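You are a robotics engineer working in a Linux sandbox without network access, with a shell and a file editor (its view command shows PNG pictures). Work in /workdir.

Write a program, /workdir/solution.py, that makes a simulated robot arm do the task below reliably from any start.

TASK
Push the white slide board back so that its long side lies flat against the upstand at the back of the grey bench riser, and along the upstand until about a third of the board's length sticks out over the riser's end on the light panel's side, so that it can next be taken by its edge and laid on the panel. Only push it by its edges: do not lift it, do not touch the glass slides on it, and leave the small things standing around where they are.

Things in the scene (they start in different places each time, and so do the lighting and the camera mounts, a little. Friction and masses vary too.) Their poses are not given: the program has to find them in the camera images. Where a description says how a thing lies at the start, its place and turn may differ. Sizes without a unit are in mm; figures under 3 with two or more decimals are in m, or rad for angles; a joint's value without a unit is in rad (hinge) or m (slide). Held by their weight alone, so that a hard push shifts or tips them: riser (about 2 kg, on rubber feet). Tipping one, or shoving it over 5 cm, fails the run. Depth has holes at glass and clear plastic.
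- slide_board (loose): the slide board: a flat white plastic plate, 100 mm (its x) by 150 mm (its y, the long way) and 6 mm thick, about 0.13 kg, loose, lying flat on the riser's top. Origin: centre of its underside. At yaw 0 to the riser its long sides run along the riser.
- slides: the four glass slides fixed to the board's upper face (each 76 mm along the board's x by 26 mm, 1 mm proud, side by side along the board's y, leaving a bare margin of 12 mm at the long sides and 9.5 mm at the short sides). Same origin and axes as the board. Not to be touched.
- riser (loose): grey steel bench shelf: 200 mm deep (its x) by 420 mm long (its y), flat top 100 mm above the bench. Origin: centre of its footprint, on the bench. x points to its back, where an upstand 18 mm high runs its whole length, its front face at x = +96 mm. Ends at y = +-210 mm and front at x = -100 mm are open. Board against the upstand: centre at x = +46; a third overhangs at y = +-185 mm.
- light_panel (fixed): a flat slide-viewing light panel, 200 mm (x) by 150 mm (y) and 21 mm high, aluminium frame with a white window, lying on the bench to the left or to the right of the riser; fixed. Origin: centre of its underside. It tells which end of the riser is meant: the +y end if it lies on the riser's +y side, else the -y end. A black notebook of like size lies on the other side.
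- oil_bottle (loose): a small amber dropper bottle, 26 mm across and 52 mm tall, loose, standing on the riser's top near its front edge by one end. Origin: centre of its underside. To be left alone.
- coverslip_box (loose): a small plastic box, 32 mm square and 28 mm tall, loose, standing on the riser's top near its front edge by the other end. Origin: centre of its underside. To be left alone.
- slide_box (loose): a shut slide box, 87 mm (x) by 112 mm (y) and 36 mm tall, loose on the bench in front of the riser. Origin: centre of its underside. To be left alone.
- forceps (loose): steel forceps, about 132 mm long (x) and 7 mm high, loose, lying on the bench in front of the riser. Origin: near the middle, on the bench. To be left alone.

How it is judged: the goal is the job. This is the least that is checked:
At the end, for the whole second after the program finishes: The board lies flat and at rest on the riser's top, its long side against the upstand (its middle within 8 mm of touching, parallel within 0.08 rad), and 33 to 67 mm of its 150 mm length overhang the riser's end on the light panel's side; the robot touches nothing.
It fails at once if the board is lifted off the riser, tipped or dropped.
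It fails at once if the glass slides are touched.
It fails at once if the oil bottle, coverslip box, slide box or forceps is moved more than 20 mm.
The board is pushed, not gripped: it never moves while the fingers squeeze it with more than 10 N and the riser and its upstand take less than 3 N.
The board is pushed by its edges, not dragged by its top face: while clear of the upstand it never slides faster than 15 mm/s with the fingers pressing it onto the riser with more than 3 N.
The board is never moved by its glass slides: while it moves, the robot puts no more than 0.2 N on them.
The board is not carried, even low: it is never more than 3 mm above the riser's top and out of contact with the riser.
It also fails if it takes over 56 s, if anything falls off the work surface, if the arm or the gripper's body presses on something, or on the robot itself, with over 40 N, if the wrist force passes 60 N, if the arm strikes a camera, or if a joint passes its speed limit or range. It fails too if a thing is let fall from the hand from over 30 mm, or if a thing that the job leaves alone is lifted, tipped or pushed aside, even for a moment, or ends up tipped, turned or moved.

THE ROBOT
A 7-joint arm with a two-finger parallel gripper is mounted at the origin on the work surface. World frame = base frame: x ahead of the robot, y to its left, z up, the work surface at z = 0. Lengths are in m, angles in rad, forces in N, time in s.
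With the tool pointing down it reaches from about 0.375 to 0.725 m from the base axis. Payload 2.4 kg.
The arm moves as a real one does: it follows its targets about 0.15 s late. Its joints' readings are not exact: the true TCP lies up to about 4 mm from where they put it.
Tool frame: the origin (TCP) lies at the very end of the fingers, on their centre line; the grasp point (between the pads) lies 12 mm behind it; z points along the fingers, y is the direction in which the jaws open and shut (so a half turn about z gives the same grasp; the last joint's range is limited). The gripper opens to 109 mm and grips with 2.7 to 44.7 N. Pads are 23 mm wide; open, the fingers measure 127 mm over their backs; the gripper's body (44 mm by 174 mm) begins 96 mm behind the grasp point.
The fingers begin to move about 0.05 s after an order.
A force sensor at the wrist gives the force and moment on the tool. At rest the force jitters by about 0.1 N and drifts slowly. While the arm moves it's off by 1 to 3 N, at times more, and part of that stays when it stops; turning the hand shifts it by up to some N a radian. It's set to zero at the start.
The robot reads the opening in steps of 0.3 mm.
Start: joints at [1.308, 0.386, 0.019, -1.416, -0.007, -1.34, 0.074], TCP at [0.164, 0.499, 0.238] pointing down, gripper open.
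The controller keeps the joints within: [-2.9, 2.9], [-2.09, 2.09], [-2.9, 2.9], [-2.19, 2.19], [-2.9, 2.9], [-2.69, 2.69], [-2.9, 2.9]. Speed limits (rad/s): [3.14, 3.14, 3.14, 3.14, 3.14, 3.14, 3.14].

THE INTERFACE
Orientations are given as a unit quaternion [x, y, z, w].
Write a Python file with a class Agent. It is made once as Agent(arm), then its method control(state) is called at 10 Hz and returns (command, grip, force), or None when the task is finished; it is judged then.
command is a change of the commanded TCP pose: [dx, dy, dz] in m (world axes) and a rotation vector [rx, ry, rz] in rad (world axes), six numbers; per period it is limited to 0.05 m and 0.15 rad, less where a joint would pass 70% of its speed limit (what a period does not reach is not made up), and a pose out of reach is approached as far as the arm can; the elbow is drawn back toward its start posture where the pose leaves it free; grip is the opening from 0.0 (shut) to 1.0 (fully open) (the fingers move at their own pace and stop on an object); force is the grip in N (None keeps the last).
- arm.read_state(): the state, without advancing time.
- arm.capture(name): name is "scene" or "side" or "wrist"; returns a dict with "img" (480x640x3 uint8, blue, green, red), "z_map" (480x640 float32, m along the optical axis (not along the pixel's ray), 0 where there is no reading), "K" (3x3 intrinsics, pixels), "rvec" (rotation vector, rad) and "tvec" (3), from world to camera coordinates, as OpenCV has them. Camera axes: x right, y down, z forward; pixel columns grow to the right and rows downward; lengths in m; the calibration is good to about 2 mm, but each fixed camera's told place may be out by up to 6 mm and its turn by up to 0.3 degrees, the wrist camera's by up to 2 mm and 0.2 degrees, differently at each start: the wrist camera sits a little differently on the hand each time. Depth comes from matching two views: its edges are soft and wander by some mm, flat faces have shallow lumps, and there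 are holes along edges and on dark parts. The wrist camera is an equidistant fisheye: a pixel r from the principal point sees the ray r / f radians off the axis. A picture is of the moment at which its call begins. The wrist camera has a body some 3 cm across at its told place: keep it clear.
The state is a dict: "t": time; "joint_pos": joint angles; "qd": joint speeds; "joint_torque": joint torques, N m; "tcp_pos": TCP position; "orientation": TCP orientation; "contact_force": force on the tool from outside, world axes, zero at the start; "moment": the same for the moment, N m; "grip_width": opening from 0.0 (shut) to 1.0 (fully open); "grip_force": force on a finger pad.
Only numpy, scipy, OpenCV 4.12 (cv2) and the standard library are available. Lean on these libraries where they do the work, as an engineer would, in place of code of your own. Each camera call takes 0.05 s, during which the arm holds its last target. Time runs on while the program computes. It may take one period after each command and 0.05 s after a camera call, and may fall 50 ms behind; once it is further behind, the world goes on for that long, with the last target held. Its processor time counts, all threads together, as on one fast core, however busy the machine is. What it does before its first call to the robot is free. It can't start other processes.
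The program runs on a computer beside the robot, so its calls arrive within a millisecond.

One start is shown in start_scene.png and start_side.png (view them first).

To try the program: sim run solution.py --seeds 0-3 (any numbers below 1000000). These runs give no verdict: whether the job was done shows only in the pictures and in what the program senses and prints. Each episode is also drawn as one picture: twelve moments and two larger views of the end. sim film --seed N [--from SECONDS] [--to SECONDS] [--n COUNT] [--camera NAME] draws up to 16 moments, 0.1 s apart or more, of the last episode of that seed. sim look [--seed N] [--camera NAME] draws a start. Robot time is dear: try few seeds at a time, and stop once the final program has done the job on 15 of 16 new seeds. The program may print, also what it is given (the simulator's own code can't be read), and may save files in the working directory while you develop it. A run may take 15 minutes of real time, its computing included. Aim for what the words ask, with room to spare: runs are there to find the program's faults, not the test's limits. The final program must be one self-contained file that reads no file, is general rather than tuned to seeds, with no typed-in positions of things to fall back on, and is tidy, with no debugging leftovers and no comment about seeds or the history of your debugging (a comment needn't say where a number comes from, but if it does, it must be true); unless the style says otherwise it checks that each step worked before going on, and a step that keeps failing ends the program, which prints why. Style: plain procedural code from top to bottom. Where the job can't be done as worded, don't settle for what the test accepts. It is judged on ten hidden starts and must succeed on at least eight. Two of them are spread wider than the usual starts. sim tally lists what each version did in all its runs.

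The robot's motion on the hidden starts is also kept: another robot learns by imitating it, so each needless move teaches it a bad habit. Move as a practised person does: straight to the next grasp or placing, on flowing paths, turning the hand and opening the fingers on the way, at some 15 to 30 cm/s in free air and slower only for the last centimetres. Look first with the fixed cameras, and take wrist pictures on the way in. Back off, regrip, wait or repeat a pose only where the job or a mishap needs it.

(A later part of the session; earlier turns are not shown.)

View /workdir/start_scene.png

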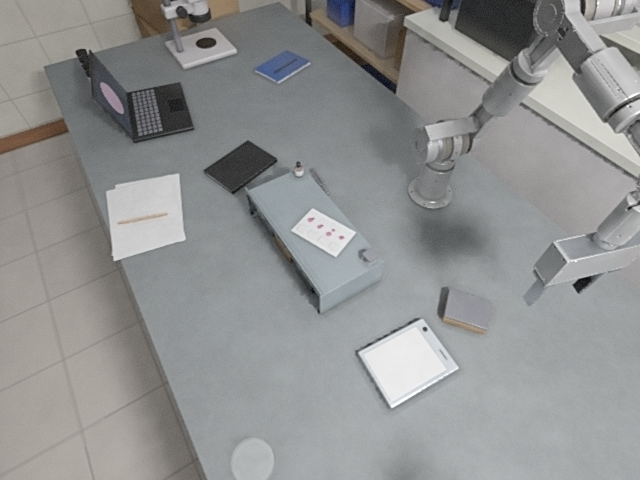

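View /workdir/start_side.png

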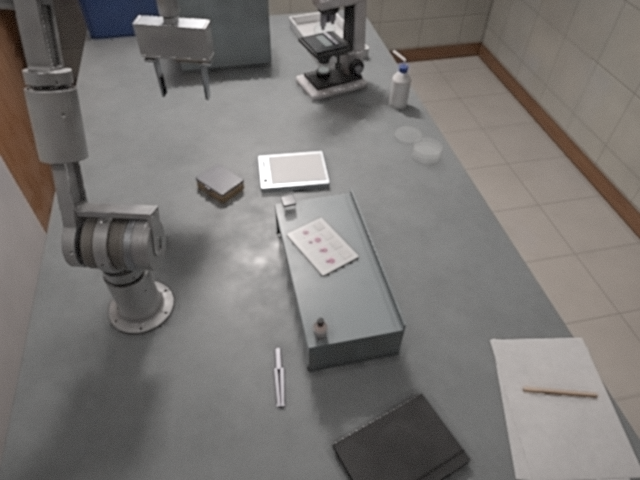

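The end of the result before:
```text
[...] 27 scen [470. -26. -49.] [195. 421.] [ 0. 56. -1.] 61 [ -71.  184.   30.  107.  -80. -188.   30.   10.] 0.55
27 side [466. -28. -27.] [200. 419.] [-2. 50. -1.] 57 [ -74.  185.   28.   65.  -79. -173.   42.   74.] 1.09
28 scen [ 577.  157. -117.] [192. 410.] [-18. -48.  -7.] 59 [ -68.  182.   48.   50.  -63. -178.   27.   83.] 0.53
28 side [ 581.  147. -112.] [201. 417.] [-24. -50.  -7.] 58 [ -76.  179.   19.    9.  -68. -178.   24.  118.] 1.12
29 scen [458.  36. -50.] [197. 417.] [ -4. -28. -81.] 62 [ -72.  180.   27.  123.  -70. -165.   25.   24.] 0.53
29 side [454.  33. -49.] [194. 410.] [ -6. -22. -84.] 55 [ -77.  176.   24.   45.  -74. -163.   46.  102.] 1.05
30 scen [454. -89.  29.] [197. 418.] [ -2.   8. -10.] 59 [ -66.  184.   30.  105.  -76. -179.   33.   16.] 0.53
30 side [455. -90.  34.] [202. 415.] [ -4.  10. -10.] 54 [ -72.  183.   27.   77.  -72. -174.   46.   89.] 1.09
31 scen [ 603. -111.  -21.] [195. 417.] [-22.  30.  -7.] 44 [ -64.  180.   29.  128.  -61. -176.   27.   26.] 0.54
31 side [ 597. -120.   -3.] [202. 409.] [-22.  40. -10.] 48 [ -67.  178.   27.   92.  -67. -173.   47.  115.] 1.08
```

```bash
cd /workdir; mkdir -p logs; cat per.py > e1.py; cat >> e1.py <<'E'

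import pickle
def tool(yaw): return Rotation.from_euler('z',yaw)*Rotation.from_euler('x',np.pi)
class Agent:
    def __init__(s,arm):
        s.arm=arm; s.log=[]; s.pics=[]; s.g=s.run(); s.tag=''
    def control(s,st):
        s.st=st
        try: c=next(s.g)
        except StopIteration:
            pickle.dump((s.log,s.pics,s.riser,s.board),open('logs/e1_%d.pkl'%(s.riser[0]*1000),'wb')); return None
        return c
    def step(s,p,yaw,grip=1.):
        R=tool(yaw); d=np.r_[p-s.p,(R*s.R.inv()).as_rotvec()]; s.p=p.copy(); s.R=R; s.yaw=yaw
        s.log.append(dict(s.st,cmd=p.copy(),yaw=yaw,tag=s.tag)); return d,grip,5.
    def move(s,p,yaw,T,pics=0):
        p0=s.p.copy();y0=s.yaw;n=int(T*10)
        for k in range(1,n+1):
            u=k/n;u=u*u*(3-2*u)
            if pics and k%pics==0: s.pic()
            yield s.step(p0+(p-p0)*u,y0+(yaw-y0)*u)
    def pic(s):
        st=s.arm.read_state(); s.pics.append((st,s.arm.capture('wrist'),s.tag))
    def run(s):
        v=take_view(s.arm,'scene');P,g=levelled_cloud(v);r,_=find_riser(P);b,c=find_board(v,r)
        s.riser=r;s.board=b
        s.p=s.st['tcp_pos'].copy();s.R=Rotation.from_quat(s.st['orientation']);M=s.R.as_matrix();s.yaw=np.arctan2(M[1,0],M[0,0])
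        xy=to_world(b,[-.078,0])
        s.tag='go'
        yield from s.move(np.r_[xy,.18],b[2],2.6,5)
        yield from s.move(np.r_[xy,.115],b[2],.8,4)
        s.tag='touch'
        yield from s.move(s.p,s.yaw,.4)
        f0=s.st['contact_force'][2]
        while s.st['contact_force'][2]-f0<2.5 and s.p[2]>.09:
            yield s.step(s.p-[0,0,.001],s.yaw)
        zc=s.p[2]
        yield from s.move(s.p,s.yaw,.4)
        s.tag='up'
        for k in range(5): yield s.step(s.p+[0,0,.001],s.yaw)
        yield from s.move(s.p,s.yaw,.3,3)
        s.tag='push'
        rel=wrap(b[2]-r[2]); hand=np.r_[s.p[:2],s.yaw]
        for k in range(6): yield s.step(np.r_[s.p[:2]+rot(s.yaw)@[.0025,0],s.p[2]],s.yaw)
        f0=s.st['contact_force'].copy()
        for k in range(100):
            rel=wrap(s.yaw-r[2]); 
            if k%3==0: s.pic()
            L=to_local(r,s.p[:2])
            if L[0]>-.008 and abs(rel)<.01: break
            if np.linalg.norm((s.st['contact_force']-f0)[:2])>7: break
            d=np.clip(-rel,-.05,.05); v=.003 if abs(rel)>.01 or L[0]<-.028 else .001
            yield s.step(np.r_[s.p[:2]+rot(s.yaw+.3*np.sign(rel)*(abs(rel)>.2))@[v,0]+rot(s.yaw)@[0,-.06*d*.5],s.p[2]],s.yaw+d)
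        s.tag='end'
        yield from s.move(s.p,s.yaw,.4,4)
        yield from s.move(np.r_[s.p[:2]-rot(s.yaw)@[.01,0],s.p[2]],s.yaw,.5,5)
        yield from s.move(s.p+[0,0,.06],s.yaw,.8,4)
E
sim run e1.py --seeds 30;sim run e1.py --seeds 1; ls logs
```

```text
seed 30: ran (14.04 s, 0.14 s of it while the program computed)
  peaks (forces smoothed over 0.04 s; joint_speed as a share of its limit): {'wrist_N': 25.74, 'joint_speed': 0.23}
seed 30 drawn, picture: /workdir/pics/film_33_30.png
1 run
seed 1: ran (13.02 s, 0.17 s of it while the program computed)
  peaks (forces smoothed over 0.04 s; joint_speed as a share of its limit): {'wrist_N': 17.72, 'joint_speed': 0.39}
seed 1 drawn, picture: /workdir/pics/film_34_1.png
1 run
e1_453.pkl
e1_567.pkl
```

View /workdir/pics/film_34_1.png

```bash
cd /workdir; cat > sh.py <<'E'
import pickle,sys,numpy as np,cv2
from scipy.spatial.transform import Rotation as Ro
np.set_printoptions(precision=1,suppress=True,linewidth=220)
log,pics,r,b=pickle.load(open(sys.argv[1],'rb'))
for l in log[20:]:
    M=Ro.from_quat(l['orientation']).as_matrix()
    print('%.2f'%l['t'],l['tag'],l['cmd']*1e3,(l['tcp_pos']-l['cmd'])*1e3,l['contact_force'],np.degrees(np.r_[l['yaw'],M[:2,2]]),'%.2f'%l['joint_pos'][3])
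ims=[p[1]['img'] for p in pics];ims=[ims[int(i)] for i in np.linspace(2,len(ims)-1,12)]
cv2.imwrite('pics/w.png',np.vstack([np.hstack(ims[i:i+3]) for i in range(0,12,3)]))
E
python3 sh.py logs/e1_453.pkl; python3 sh.py logs/e1_567.pkl
```

View /workdir/pics/w.png

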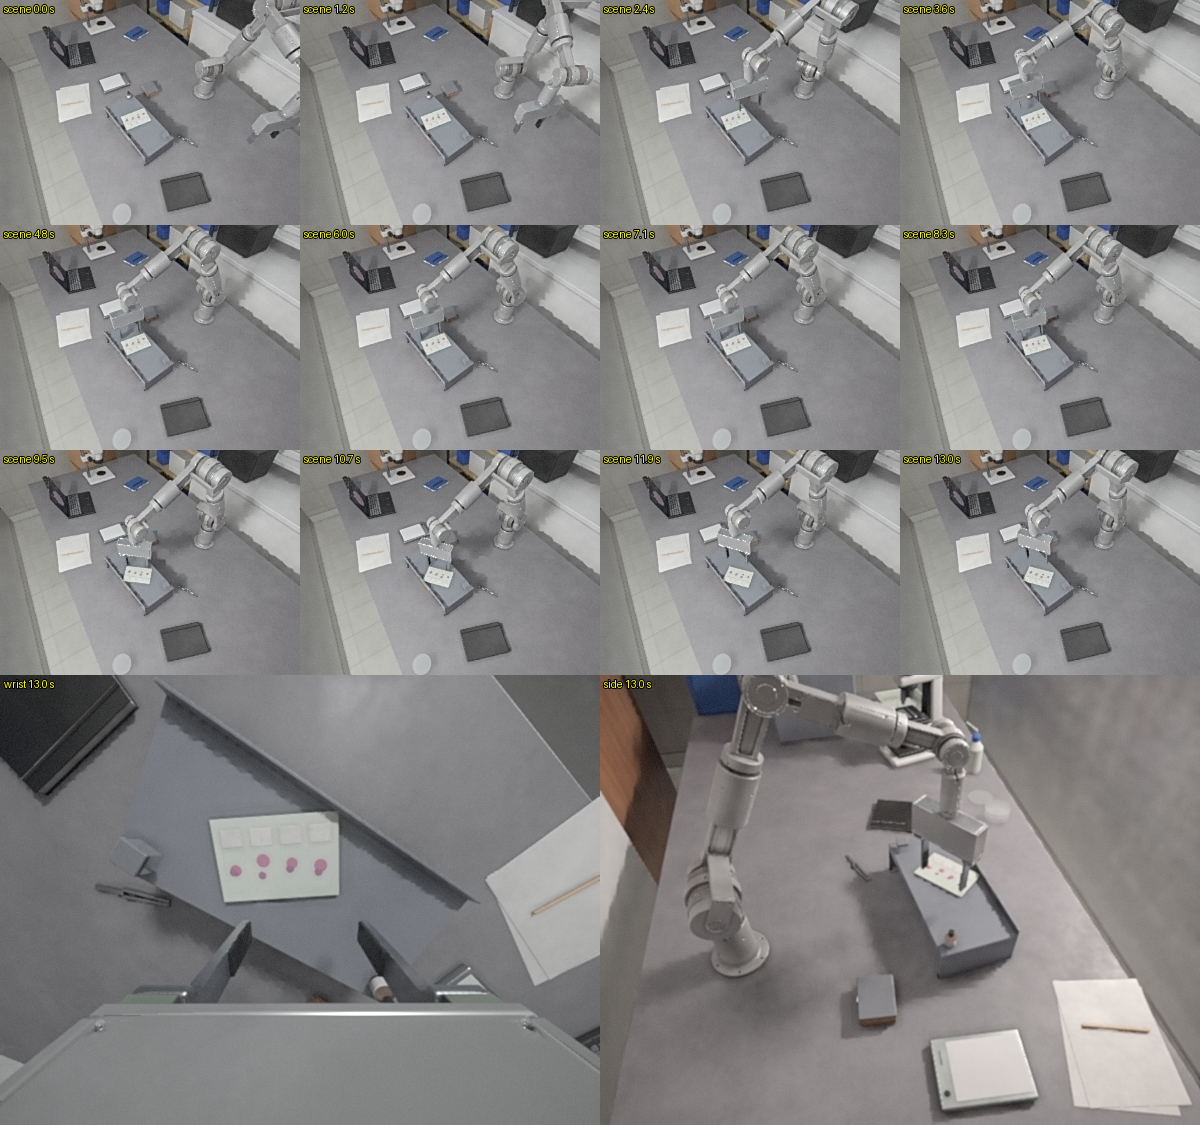

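```text
2.39 go [353.9 -15.7 185.4] [-20.3  49.1   7.9] [ 0.3 -1.1  0.3] [-0.8  0.1 -0.1] -1.94
2.49 go [360.9 -34.5 183.6] [-19.2  52.5   7.4] [ 0.5  2.  -1. ] [-3.4  0.2  0.1] -1.92
2.59 go [366.6 -49.8 182.1] [-16.4  45.2   6.9] [ 0.4 -0.8  0.3] [-5.6  0.3 -0. ] -1.91
2.69 go [370.8 -61.2 180.9] [-13.5  35.4   6.2] [-0.6 -0.5 -0.8] [-7.2  0.3 -0.1] -1.89
2.79 go [373.5 -68.3 180.2] [-10.3  25.6   5.3] [ 0.5 -0.3  0.6] [-8.2  0.3 -0.1] -1.88
2.94 go [374.4 -70.7 180. ] [-5.6 11.   4. ] [0.8 0.3 0.1] [-8.5  0.3 -0.2] -1.86
3.04 go [374.4 -70.7 177.2] [-2.5  4.7  6.2] [ 1.1 -0.2  0.3] [-8.5  0.3 -0.2] -1.85
3.14 go [374.4 -70.7 169.8] [-0.4  1.6 12.8] [ 0.1 -0.2  0.5] [-8.5  0.3 -0.1] -1.85
3.24 go [374.4 -70.7 159.4] [ 1.2  0.6 21.6] [0.6 0.3 0.8] [-8.5  0.3 -0.1] -1.85
3.34 go [374.4 -70.7 147.5] [ 2.9  0.1 27.9] [1.2 0.5 0.3] [-8.5  0.4 -0.2] -1.86
3.49 go [374.4 -70.7 135.6] [ 1.6 -0.1 28.3] [ 0.7 -0.5  0.4] [-8.5  0.2 -0.3] -1.88
3.59 go [374.4 -70.7 125.2] [ 1.4  0.1 29.2] [ 0.8 -0.3  0.1] [-8.5  0.2 -0.2] -1.90
3.69 go [374.4 -70.7 117.8] [ 1.4  0.1 25.6] [0.4 0.4 0.2] [-8.5  0.2 -0.2] -1.92
3.79 go [374.4 -70.7 115. ] [ 1.4  0.2 17.9] [ 1.2 -0.2 -0.3] [-8.5  0.1 -0.2] -1.94
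3.94 touch [374.4 -70.7 115. ] [1.2 0.1 7.5] [ 0.3  0.  -0.2] [-8.5  0.1 -0.2] -1.96
4.04 touch [374.4 -70.7 115. ] [1.3 0.  4.4] [ 0.4 -0.  -0.1] [-8.5  0.2 -0.2] -1.96
4.14 touch [374.4 -70.7 115. ] [1.4 0.3 3.1] [0.4 0.1 0.1] [-8.5  0.2 -0.2] -1.96
4.24 touch [374.4 -70.7 115. ] [1.3 0.3 2.4] [0.4 0.3 0.2] [-8.5  0.1 -0.2] -1.97
4.34 touch [374.4 -70.7 114. ] [1.1 0.2 2.8] [ 0.5  0.2 -0.2] [-8.5  0.1 -0.2] -1.97
4.44 touch [374.4 -70.7 113. ] [1.1 0.1 3.6] [0.6 0.1 0. ] [-8.5  0.1 -0.2] -1.97
4.54 touch [374.4 -70.7 112. ] [1.2 0.1 4.2] [ 0.7  0.1 -0.1] [-8.5  0.1 -0.2] -1.97
4.64 touch [374.4 -70.7 111. ] [1.2 0.1 4.5] [0.6 0.1 0. ] [-8.5  0.1 -0.2] -1.97
4.74 touch [374.4 -70.7 110. ] [1.2 0.1 4.7] [ 0.4 -0.   0.1] [-8.5  0.2 -0.2] -1.97
4.84 touch [374.4 -70.7 109. ] [1.3 0.1 4.9] [ 0.5  0.1 -0.3] [-8.5  0.2 -0.2] -1.98
4.94 touch [374.4 -70.7 108. ] [1.3 0.1 5.1] [0.6 0.  0.1] [-8.5  0.2 -0.2] -1.98
5.04 touch [374.4 -70.7 107. ] [1.4 0.1 5.3] [ 0.7  0.2 -0.1] [-8.5  0.2 -0.2] -1.98
5.14 touch [374.4 -70.7 106. ] [1.5 0.1 5.5] [ 0.7  0.1 -0.2] [-8.5  0.3 -0.2] -1.98
5.24 touch [374.4 -70.7 105. ] [1.6 0.1 5.8] [ 0.3  0.1 -0.1] [-8.5  0.3 -0.2] -1.98
5.34 touch [374.4 -70.7 104. ] [1.5 0.1 5.7] [ 0.5 -0.  -0.2] [-8.5  0.3 -0.2] -1.99
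5.44 touch [374.4 -70.7 103. ] [1.5 0.1 5.5] [ 0.9  0.1 -0.2] [-8.5  0.3 -0.2] -1.99
5.54 touch [374.4 -70.7 102. ] [1.4 0.1 5.3] [ 0.7  0.  -0.4] [-8.5  0.2 -0.2] -1.99
5.64 touch [374.4 -70.7 101. ] [1.3 0.1 5.1] [ 0.6 -0.  -0.2] [-8.5  0.2 -0.2] -1.99
5.74 touch [374.4 -70.7 100. ] [1.3 0.1 5. ] [ 0.5 -0.1 -0.1] [-8.5  0.2 -0.2] -1.99
5.84 touch [374.4 -70.7  99. ] [1.3 0.1 5. ] [ 0.2 -0.2  0.1] [-8.5  0.2 -0.2] -2.00
5.94 touch [374.4 -70.7  98. ] [1.3 0.1 5. ] [0.6 0.4 0.2] [-8.5  0.2 -0.2] -2.00
6.04 touch [374.4 -70.7  97. ] [1.3 0.1 5. ] [0.6 0.  0. ] [-8.5  0.2 -0.2] -2.00
6.14 touch [374.4 -70.7  97. ] [1.5 0.1 4.8] [ 0.2 -0.1  9.2] [-8.5  0.2 -0.2] -2.00
6.24 touch [374.4 -70.7  97. ] [1.5 0.1 4.6] [-1.5 -0.1 16.2] [-8.5  0.2 -0.2] -2.00
6.34 touch [374.4 -70.7  97. ] [1.6 0.1 4.6] [-2.4  0.1 20.4] [-8.5  0.2 -0.1] -2.00
6.44 touch [374.4 -70.7  97. ] [1.6 0.  4.5] [-2.8  0.4 23.4] [-8.5  0.2 -0.1] -2.00
6.54 up [374.4 -70.7  98. ] [1.7 0.1 3.5] [-3.3  0.5 25.5] [-8.5  0.2 -0.1] -2.00
6.64 up [374.4 -70.7  99. ] [1.7 0.  2.5] [-3.5  0.5 23.9] [-8.5  0.2 -0.1] -2.00
6.74 up [374.4 -70.7 100. ] [ 1.7 -0.   1.6] [-2.6  0.3 18.8] [-8.5  0.2 -0.2] -2.00
6.84 up [374.4 -70.7 101. ] [1.6 0.  0.7] [-1.3  0.3 12.3] [-8.5  0.1 -0.2] -2.00
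6.94 up [374.4 -70.7 102. ] [ 1.5  0.  -0.1] [0.3 0.1 5.6] [-8.5  0.1 -0.2] -2.00
7.04 up [374.4 -70.7 102. ] [1.4 0.  0. ] [ 0.4  0.4 -0.2] [-8.5  0.1 -0.3] -2.00
7.14 up [374.4 -70.7 102. ] [ 1.3 -0.   0.7] [ 0.1  0.7 -0.1] [-8.5  0.1 -0.3] -2.00
7.24 up [374.4 -70.7 102. ] [0.7 0.1 1.4] [ 0.5  0.3 -0.3] [-8.5  0.  -0.2] -2.00
7.39 push [376.9 -71.1 102. ] [-1.6  0.4  2. ] [0.6 0.4 0.1] [-8.5  0.1 -0.2] -2.00
7.49 push [379.4 -71.5 102. ] [-4.1  0.8  2.1] [ 0.7  0.3 -0.2] [-8.5  0.1 -0.2] -2.00
7.59 push [381.8 -71.9 102. ] [-6.4  1.3  2.5] [-0.1  0.6 -0.3] [-8.5  0.  -0.2] -2.00
7.69 push [384.3 -72.2 102. ] [-5.6  1.2  3.1] [ 0.6  0.1 -0.7] [-8.5  0.2 -0.2] -1.99
7.79 push [386.8 -72.6 102. ] [-5.3  1.1  3.1] [ 0.8  0.2 -0.7] [-8.5  0.2 -0.2] -1.99
7.89 push [389.2 -73.  102. ] [-5.1  1.1  2.9] [ 0.5  0.  -0.2] [-8.5  0.2 -0.2] -1.98
7.99 push [392.  -74.9 102. ] [-5.2  2.6  2.7] [ 0.3  0.4 -0.2] [-5.7  0.2 -0.2] -1.97
8.14 push [394.8 -76.7 102. ] [-5.1  3.8  2.5] [-0.  -0.3  0.5] [-2.8  0.1 -0.2] -1.97
8.24 push [397.7 -78.3 102. ] [-5.6  4.6  2.5] [ 0.3 -0.3 -0.2] [ 0.1  0.2 -0.2] -1.96
8.34 push [400.7 -79.  102. ] [-5.9  3.6  2.5] [0.  0.1 0.3] [ 1.2  0.2 -0.2] -1.96
8.49 push [403.7 -78.9 102. ] [-5.5  0.7  2.5] [-0.  -0.4 -0.3] [ 1.2  0.2 -0.2] -1.95
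8.59 push [406.7 -78.8 102. ] [-6.   0.1  2.5] [-0.1  0.4  0.1] [ 1.2  0.2 -0.2] -1.94
8.69 push [409.7 -78.8 102. ] [-6.1 -0.1  2.5] [ 0.4  0.1 -0. ] [ 1.2  0.2 -0.2] -1.94
8.84 push [412.7 -78.7 102. ] [-5.3 -0.   2.5] [-0.1  0.1 -0.1] [ 1.2  0.2 -0.2] -1.93
8.94 push [415.7 -78.6 102. ] [-5.9 -0.1  2.5] [0.1 0.1 0.1] [ 1.2  0.2 -0.2] -1.92
9.04 push [418.7 -78.6 102. ] [-6.  -0.   2.5] [ 0.  -0.3 -0.4] [ 1.2  0.2 -0.2] -1.92
9.19 push [421.7 -78.5 102. ] [-5.3 -0.   2.5] [-0.2 -0.   0.3] [ 1.2  0.2 -0.2] -1.91
9.29 push [424.7 -78.4 102. ] [-5.8 -0.1  2.5] [ 0.2 -0.   0.1] [ 1.2  0.2 -0.2] -1.90
9.39 push [427.7 -78.4 102. ] [-6.  -0.1  2.5] [0.2 0.1 0. ] [ 1.2  0.2 -0.2] -1.89
9.54 push [428.7 -78.3 102. ] [-3.3 -0.   2.5] [-0.3 -0.5 -0. ] [ 1.2  0.2 -0.2] -1.89
9.64 push [429.7 -78.3 102. ] [-2.  -0.   2.5] [0.  0.1 0.5] [ 1.2  0.2 -0.2] -1.88
9.74 push [430.7 -78.3 102. ] [-1.4  0.   2.5] [-0.1  0.2  0.2] [ 1.2  0.2 -0.2] -1.88
9.89 push [431.7 -78.3 102. ] [-1.   0.   2.5] [0.1 0.  0.5] [ 1.2  0.2 -0.2] -1.87
9.99 push [432.7 -78.3 102. ] [-1.1  0.   2.5] [-0.2  0.2  0.2] [ 1.2  0.2 -0.2] -1.87
10.09 push [433.7 -78.2 102. ] [-1.1  0.   2.5] [ 0.2  0.2 -0. ] [ 1.2  0.2 -0.2] -1.87
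10.24 push [434.7 -78.2 102. ] [-0.9  0.   2.5] [0.1 0.2 0.3] [ 1.2  0.2 -0.2] -1.87
10.34 push [435.7 -78.2 102. ] [-1.1  0.   2.5] [ 0.  -0.   0.1] [ 1.2  0.2 -0.2] -1.87
10.44 push [436.7 -78.2 102. ] [-1.7  0.   2.5] [-1.2  0.3  1.5] [ 1.2  0.1 -0.2] -1.86
10.59 push [437.7 -78.1 102. ] [-2.6  0.   2.4] [-4.1  0.7  4.2] [ 1.2 -0.  -0.2] -1.86
10.69 push [438.7 -78.1 102. ] [-3.5  0.   2.4] [-6.1  1.1  6.1] [ 1.2 -0.1 -0.2] -1.86
10.79 end [438.7 -78.1 102. ] [-3.5  0.   2.4] [-7.6  1.3  7.5] [ 1.2 -0.2 -0.2] -1.86
10.94 end [438.7 -78.1 102. ] [-3.4 -0.   2.4] [-9.   1.6  9.2] [ 1.2 -0.4 -0.1] -1.86
11.04 end [438.7 -78.1 102. ] [-3.5 -0.   2.3] [-9.5  1.6  9.9] [ 1.2 -0.4 -0.1] -1.86
11.14 end [438.7 -78.1 102. ] [-3.4 -0.1  2.2] [-9.9  1.5  9.8] [ 1.2 -0.4 -0.1] -1.86
11.29 end [437.7 -78.1 102. ] [-2.4 -0.1  2.1] [-10.2   1.8  10.7] [ 1.2 -0.5 -0.1] -1.86
11.39 end [435.2 -78.2 102. ] [ 0.1 -0.   2. ] [-10.8   1.8  11.1] [ 1.2 -0.5 -0.1] -1.86
11.49 end [432.3 -78.3 102. ] [3. 0. 2.] [-10.1   1.8  11. ] [ 1.2 -0.5 -0.1] -1.86
11.59 end [429.8 -78.3 102. ] [5.5 0.  1.9] [-6.6  1.3  7.3] [ 1.2 -0.3 -0.2] -1.86
11.69 end [428.7 -78.3 102. ] [6.4 0.  1.8] [-2.8  0.8  2.6] [ 1.2  0.  -0.2] -1.87
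11.84 end [428.7 -78.3 104.6] [ 5.7 -0.  -0.6] [ 0.   0.2 -0.1] [ 1.2  0.4 -0.2] -1.88
11.94 end [428.7 -78.3 111.4] [ 4. -0. -7.] [-0.  -0.  -0.7] [ 1.2  0.4 -0.2] -1.88
12.04 end [428.7 -78.3 121. ] [  2.    0.1 -14.7] [ 0.   0.3 -0.4] [ 1.2  0.2 -0.2] -1.88
12.14 end [428.7 -78.3 132. ] [ -0.2   0.3 -21.1] [ 0.1  0.  -0.5] [ 1.2  0.  -0.2] -1.88
12.29 end [428.7 -78.3 143. ] [  1.2   0.1 -21.3] [-0.   0.4 -0.2] [ 1.2  0.2 -0.2] -1.86
12.39 end [428.7 -78.3 152.6] [  1.6   0.1 -22.2] [ 0.   0.2 -0.9] [ 1.2  0.3 -0.2] -1.85
12.49 end [428.7 -78.3 159.4] [  1.6   0.1 -18.7] [-0.5  0.2  0.2] [ 1.2  0.3 -0.2] -1.83
12.59 end [428.7 -78.3 162. ] [  1.7   0.1 -11.5] [ 0.5  0.2 -0.4] [ 1.2  0.3 -0.2] -1.82
2.42 go [516.4  -5.9 185.4] [-36.5  45.3   9.1] [ 0.1 -2.2  0.5] [81.8  0.2 -0.2] -1.60
2.52 go [529.3 -24.3 183.6] [-35.7  50.1   8.6] [-0.7  3.3  1.1] [82.2  0.1  0.2] -1.56
2.62 go [539.8 -39.3 182.1] [-30.5  43.    8.1] [0.4 0.8 0.9] [82.5  0.3  0.2] -1.53
2.73 go [547.7 -50.5 180.9] [-24.7  32.6   7.3] [ 0.7 -0.9  0.4] [82.7  0.4  0.1] -1.49
2.83 go [552.6 -57.5 180.2] [-18.4  23.2   6.3] [ 0.3 -0.1  0.4] [82.9  0.4  0.2] -1.45
2.98 go [554.2 -59.9 180. ] [-9.   9.6  4.8] [-0.4  0.1 -0.2] [82.9  0.3  0.2] -1.42
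3.08 go [554.2 -59.9 177.2] [-3.8  4.3  6.7] [ 0.2 -0.2 -0.3] [82.9  0.3  0.2] -1.40
3.17 go [554.2 -59.9 169.8] [-0.7  1.1 13.1] [ 0.6 -0.1  0. ] [82.9  0.3  0.2] -1.39
3.27 go [554.2 -59.9 159.4] [ 0.3  0.4 21.5] [ 0.4  0.3 -0.1] [82.9  0.2  0.2] -1.39
3.38 go [554.2 -59.9 147.5] [ 2.3  0.3 28.3] [0.1 0.1 0.1] [82.9  0.4  0.2] -1.40
3.52 go [554.2 -59.9 135.6] [ 1.6  0.4 28.4] [-0.6  0.5  0. ] [82.9  0.2  0.2] -1.42
3.62 go [554.2 -59.9 125.2] [ 1.2  0.4 29.4] [ 0.5  0.1 -0.8] [82.9  0.2  0.2] -1.44
3.73 go [554.2 -59.9 117.8] [ 1.3  0.3 25.5] [ 0.8  0.7 -0.7] [82.9  0.2  0.2] -1.46
3.83 go [554.2 -59.9 115. ] [ 1.4  0.3 17.7] [ 0.5  0.2 -0.6] [82.9  0.2  0.2] -1.47
3.98 touch [554.2 -59.9 115. ] [1.3 0.1 7.4] [-0.3  0.4 -0.8] [82.9  0.2  0.2] -1.49
4.08 touch [554.2 -59.9 115. ] [1.4 0.1 4.3] [ 0.2  0.6 -0.4] [82.9  0.2  0.2] -1.49
4.17 touch [554.2 -59.9 115. ] [1.4 0.  3.1] [ 0.3  0.3 -0. ] [82.9  0.2  0.2] -1.50
4.28 touch [554.2 -59.9 115. ] [1.4 0.  2.5] [ 0.4  0.3 -0.2] [82.9  0.2  0.2] -1.50
4.38 touch [554.2 -59.9 114. ] [1.3 0.1 2.9] [0.2 0.4 0. ] [82.9  0.2  0.2] -1.50
4.47 touch [554.2 -59.9 113. ] [1.2 0.1 3.4] [ 0.1  0.2 -0. ] [82.9  0.1  0.2] -1.50
4.58 touch [554.2 -59.9 112. ] [1.1 0.1 3.6] [0.5 0.3 0.1] [82.9  0.1  0.2] -1.50
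4.67 touch [554.2 -59.9 111. ] [1.1 0.1 3.8] [ 0.2  0.  -0.1] [82.9  0.1  0.2] -1.50
4.78 touch [554.2 -59.9 110. ] [1.1 0.1 4. ] [0.3 0.4 0.2] [82.9  0.1  0.2] -1.51
4.88 touch [554.2 -59.9 109. ] [1.2 0.1 4.4] [0.4 0.3 0.3] [82.9  0.2  0.2] -1.51
4.97 touch [554.2 -59.9 108. ] [1.3 0.1 4.7] [0.2 0.  0.2] [82.9  0.2  0.2] -1.51
5.08 touch [554.2 -59.9 107. ] [1.3 0.1 4.8] [0.1 0.3 0. ] [82.9  0.2  0.2] -1.51
5.17 touch [554.2 -59.9 106. ] [1.3 0.1 5.1] [0.2 0.3 0.2] [82.9  0.2  0.2] -1.51
5.28 touch [554.2 -59.9 105. ] [1.4 0.1 5.4] [0.5 0.4 0.1] [82.9  0.3  0.2] -1.52
5.38 touch [554.2 -59.9 104. ] [1.4 0.1 5.7] [ 0.2  0.3 -0.2] [82.9  0.3  0.2] -1.52
5.47 touch [554.2 -59.9 103. ] [1.5 0.1 5.9] [0.1 0.2 0. ] [82.9  0.3  0.2] -1.52
5.58 touch [554.2 -59.9 102. ] [1.6 0.1 6.3] [0.4 0.2 0.1] [82.9  0.4  0.2] -1.52
5.67 touch [554.2 -59.9 101. ] [1.6 0.1 6.4] [0.3 0.4 0. ] [82.9  0.4  0.2] -1.52
5.78 touch [554.2 -59.9 100. ] [1.5 0.1 6. ] [0.1 0.4 0. ] [82.9  0.3  0.2] -1.53
5.88 touch [554.2 -59.9  99. ] [1.4 0.1 5.6] [ 0.1  0.2 -0.1] [82.9  0.3  0.2] -1.53
5.97 touch [554.2 -59.9  98. ] [1.3 0.1 5.3] [-0.3  0.3 -0.1] [82.9  0.3  0.2] -1.53
6.08 touch [554.2 -59.9  98. ] [1.3 0.  4.5] [-0.3  0.3  3.4] [82.9  0.2  0.2] -1.53
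6.17 touch [554.2 -59.9  98. ] [ 1.4 -0.   4.4] [-2.4  0.7  8.5] [82.9  0.2  0.1] -1.53
6.28 touch [554.2 -59.9  98. ] [1.4 0.1 4.4] [-3.7  0.8 11.8] [82.9  0.2  0.1] -1.53
6.38 touch [554.2 -59.9  98. ] [1.4 0.1 4.3] [-4.9  1.1 14.1] [82.9  0.2  0.1] -1.53
6.47 up [554.2 -59.9  99. ] [1.4 0.  3.4] [-5.6  1.2 16.3] [82.9  0.2  0.1] -1.53
6.58 up [554.2 -59.9 100. ] [1.5 0.1 2.3] [-6.1  1.2 16.4] [82.9  0.2  0.1] -1.53
6.67 up [554.2 -59.9 101. ] [1.4 0.1 1.4] [-4.7  0.8 13.5] [82.9  0.2  0.1] -1.53
6.78 up [554.2 -59.9 102. ] [1.4 0.2 0.4] [-3.   0.7 10.6] [82.9  0.2  0.1] -1.53
6.88 up [554.2 -59.9 103. ] [ 1.4  0.1 -0.5] [-1.1  0.6  7.5] [82.9  0.1  0.1] -1.53
6.97 up [554.2 -59.9 103. ] [ 1.4  0.1 -0.4] [-0.7  0.4  4.8] [82.9  0.1  0.1] -1.53
7.08 up [554.2 -59.9 103. ] [ 1.3  0.2 -0.3] [0.2 0.3 1.2] [82.9  0.1  0.2] -1.53
7.17 up [554.2 -59.9 103. ] [0.7 0.2 0. ] [ 0.   0.4 -0.2] [82.9  0.   0.2] -1.53
7.33 push [554.6 -57.4 103. ] [ 0.6 -2.3  1.1] [0.1 0.1 0.1] [82.9  0.1  0.2] -1.53
7.42 push [554.9 -54.9 103. ] [ 0.3 -4.8  1.7] [ 0.   0.1 -0. ] [82.9  0.2  0.2] -1.53
7.53 push [555.2 -52.4 103. ] [ 0.2 -6.7  2. ] [-0.1 -0.  -0.1] [82.9  0.2  0.2] -1.53
7.62 push [555.5 -50.  103. ] [ 0.2 -7.1  2.2] [ 0.1  0.2 -0.3] [82.9  0.2  0.2] -1.53
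7.72 push [555.8 -47.5 103. ] [ 0.3 -6.8  2.3] [0.5 0.1 0.1] [82.9  0.2  0.2] -1.53
7.83 push [556.1 -45.  103. ] [ 0.3 -6.5  2.4] [-0.1  0.7  0.5] [82.9  0.2  0.2] -1.53
7.92 push [554.1 -41.9 103. ] [ 2.7 -6.9  2.4] [ 0.  -0.1  0.2] [80.1  0.2  0.2] -1.53
8.07 push [552.2 -38.6 103. ] [ 4.8 -6.5  2.5] [-0.3  0.3 -0. ] [77.2  0.2  0.2] -1.53
8.18 push [550.5 -35.3 103. ] [ 6.  -7.4  3.2] [ 0.2 -0.2 -0.1] [74.3  0.2  0.2] -1.53
8.28 push [549.  -31.9 103. ] [ 6.  -7.6  3.3] [-0.3 -0.1 -0.1] [71.5  0.2  0.2] -1.54
8.43 push [547.7 -28.4 103. ] [ 4.7 -6.4  3.3] [ 0.1 -0.1 -0.2] [68.6  0.1  0.2] -1.54
8.53 push [546.5 -24.9 103. ] [ 4.5 -7.6  3.3] [-0.2 -0.1 -0.5] [65.7  0.1  0.1] -1.55
8.62 push [545.5 -21.3 103. ] [ 4.1 -8.1  3.3] [ 0.2  0.4 -0.2] [62.9  0.1  0.1] -1.55
8.78 push [544.7 -17.6 103. ] [ 3.4 -6.7  3.3] [ 0.  -0.2 -0.3] [60.   0.2  0.1] -1.55
8.88 push [544. -14. 103.] [ 3.1 -7.8  3.3] [-0.3 -0.5 -0.1] [57.1  0.2  0.1] -1.55
8.97 push [543.6 -10.3 103. ] [ 1.8 -8.7  3.2] [-2.7 -1.1  0.4] [54.3  0.   0. ] -1.56
9.12 push [543.3  -6.5 103. ] [-0.5 -9.8  3.1] [-5.2 -1.9  1.8] [51.4 -0.2 -0.2] -1.56
9.22 push [543.2  -2.8 103. ] [ -1.5 -10.7   3. ] [-3.4 -1.3 -0. ] [48.5 -0.3 -0.2] -1.56
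9.32 push [543.3   0.9 103. ] [-0.6 -8.3  3.3] [-2.7 -0.2 -0.1] [45.7  0.   0.1] -1.56
9.47 push [543.6   4.6 103. ] [-1.3 -5.4  3.7] [-2.6 -0.4 -0.5] [42.8  0.   0. ] -1.56
9.57 push [544.1   8.3 103. ] [-2.1 -5.4  4.1] [-2.3  0.3  0.4] [39.9  0.1  0.1] -1.56
9.68 push [544.8  12.  103. ] [-3.9 -5.8  4. ] [-4.2 -0.4  0.1] [37.1 -0.1  0. ] -1.56
9.82 end [544.8  12.  103. ] [-5.9 -1.2  3.6] [-7.7 -0.3  2.8] [37.1 -0.5  0. ] -1.56
9.93 end [544.8  12.  103. ] [-7.   1.6  3.4] [-10.4  -0.1   3.8] [37.1 -0.7  0. ] -1.56
10.03 end [544.8  12.  103. ] [-7.6  2.7  3.4] [-11.2  -0.1   4.1] [37.1 -0.8  0. ] -1.56
10.12 end [544.8  12.  103. ] [-7.6  3.5  3.2] [-11.6  -0.2   6.3] [37.1 -0.8 -0. ] -1.56
10.28 end [544.   11.4 103. ] [-6.5  4.4  2.9] [-11.4  -0.7   6.3] [37.1 -0.9 -0. ] -1.56
10.38 end [542.    9.9 103. ] [-4.2  5.9  2.7] [-11.1  -0.5   6.6] [37.1 -0.9 -0.1] -1.56
10.47 end [539.6   8.1 103. ] [-1.9  7.7  2.7] [-10.7  -0.1   5.2] [37.1 -0.8 -0. ] -1.56
10.57 end [537.6   6.6 103. ] [0.3 8.5 2.6] [-8.1  0.4  2.4] [37.1 -0.6  0. ] -1.56
10.68 end [536.8   6.  103. ] [1.8 7.7 2.6] [-4.1  0.1 -0.1] [37.1 -0.2  0. ] -1.57
10.82 end [536.8   6.  105.6] [3.5 4.1 0.7] [-0.8  0.4  0.2] [37.1  0.4 -0. ] -1.57
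10.93 end [536.8   6.  112.4] [ 3.4  2.1 -6. ] [-0.4 -0.1 -0.2] [37.1  0.5 -0. ] -1.58
11.03 end [536.8   6.  122. ] [  2.    0.3 -14.1] [-0.8 -0.2 -0.1] [37.1  0.4 -0. ] -1.58
11.12 end [536.8   6.  133. ] [ -0.5  -1.4 -20.9] [-0.5 -0.1 -0.8] [37.1  0.  -0. ] -1.58
11.28 end [536.8   6.  144. ] [  0.8  -1.3 -21.2] [-0.5  0.3 -0.3] [37.1  0.3 -0. ] -1.56
11.38 end [536.8   6.  153.6] [  1.4  -0.7 -22.2] [-0.3  0.2  0.1] [37.1  0.3 -0. ] -1.55
11.47 end [536.8   6.  160.4] [  1.5  -0.3 -18.7] [-0.3 -0.4 -0.7] [37.1  0.3 -0. ] -1.54
11.57 end [536.8   6.  163. ] [  1.6  -0.  -11.4] [-0.8 -0.2  0. ] [37.1  0.3 -0. ] -1.52
```

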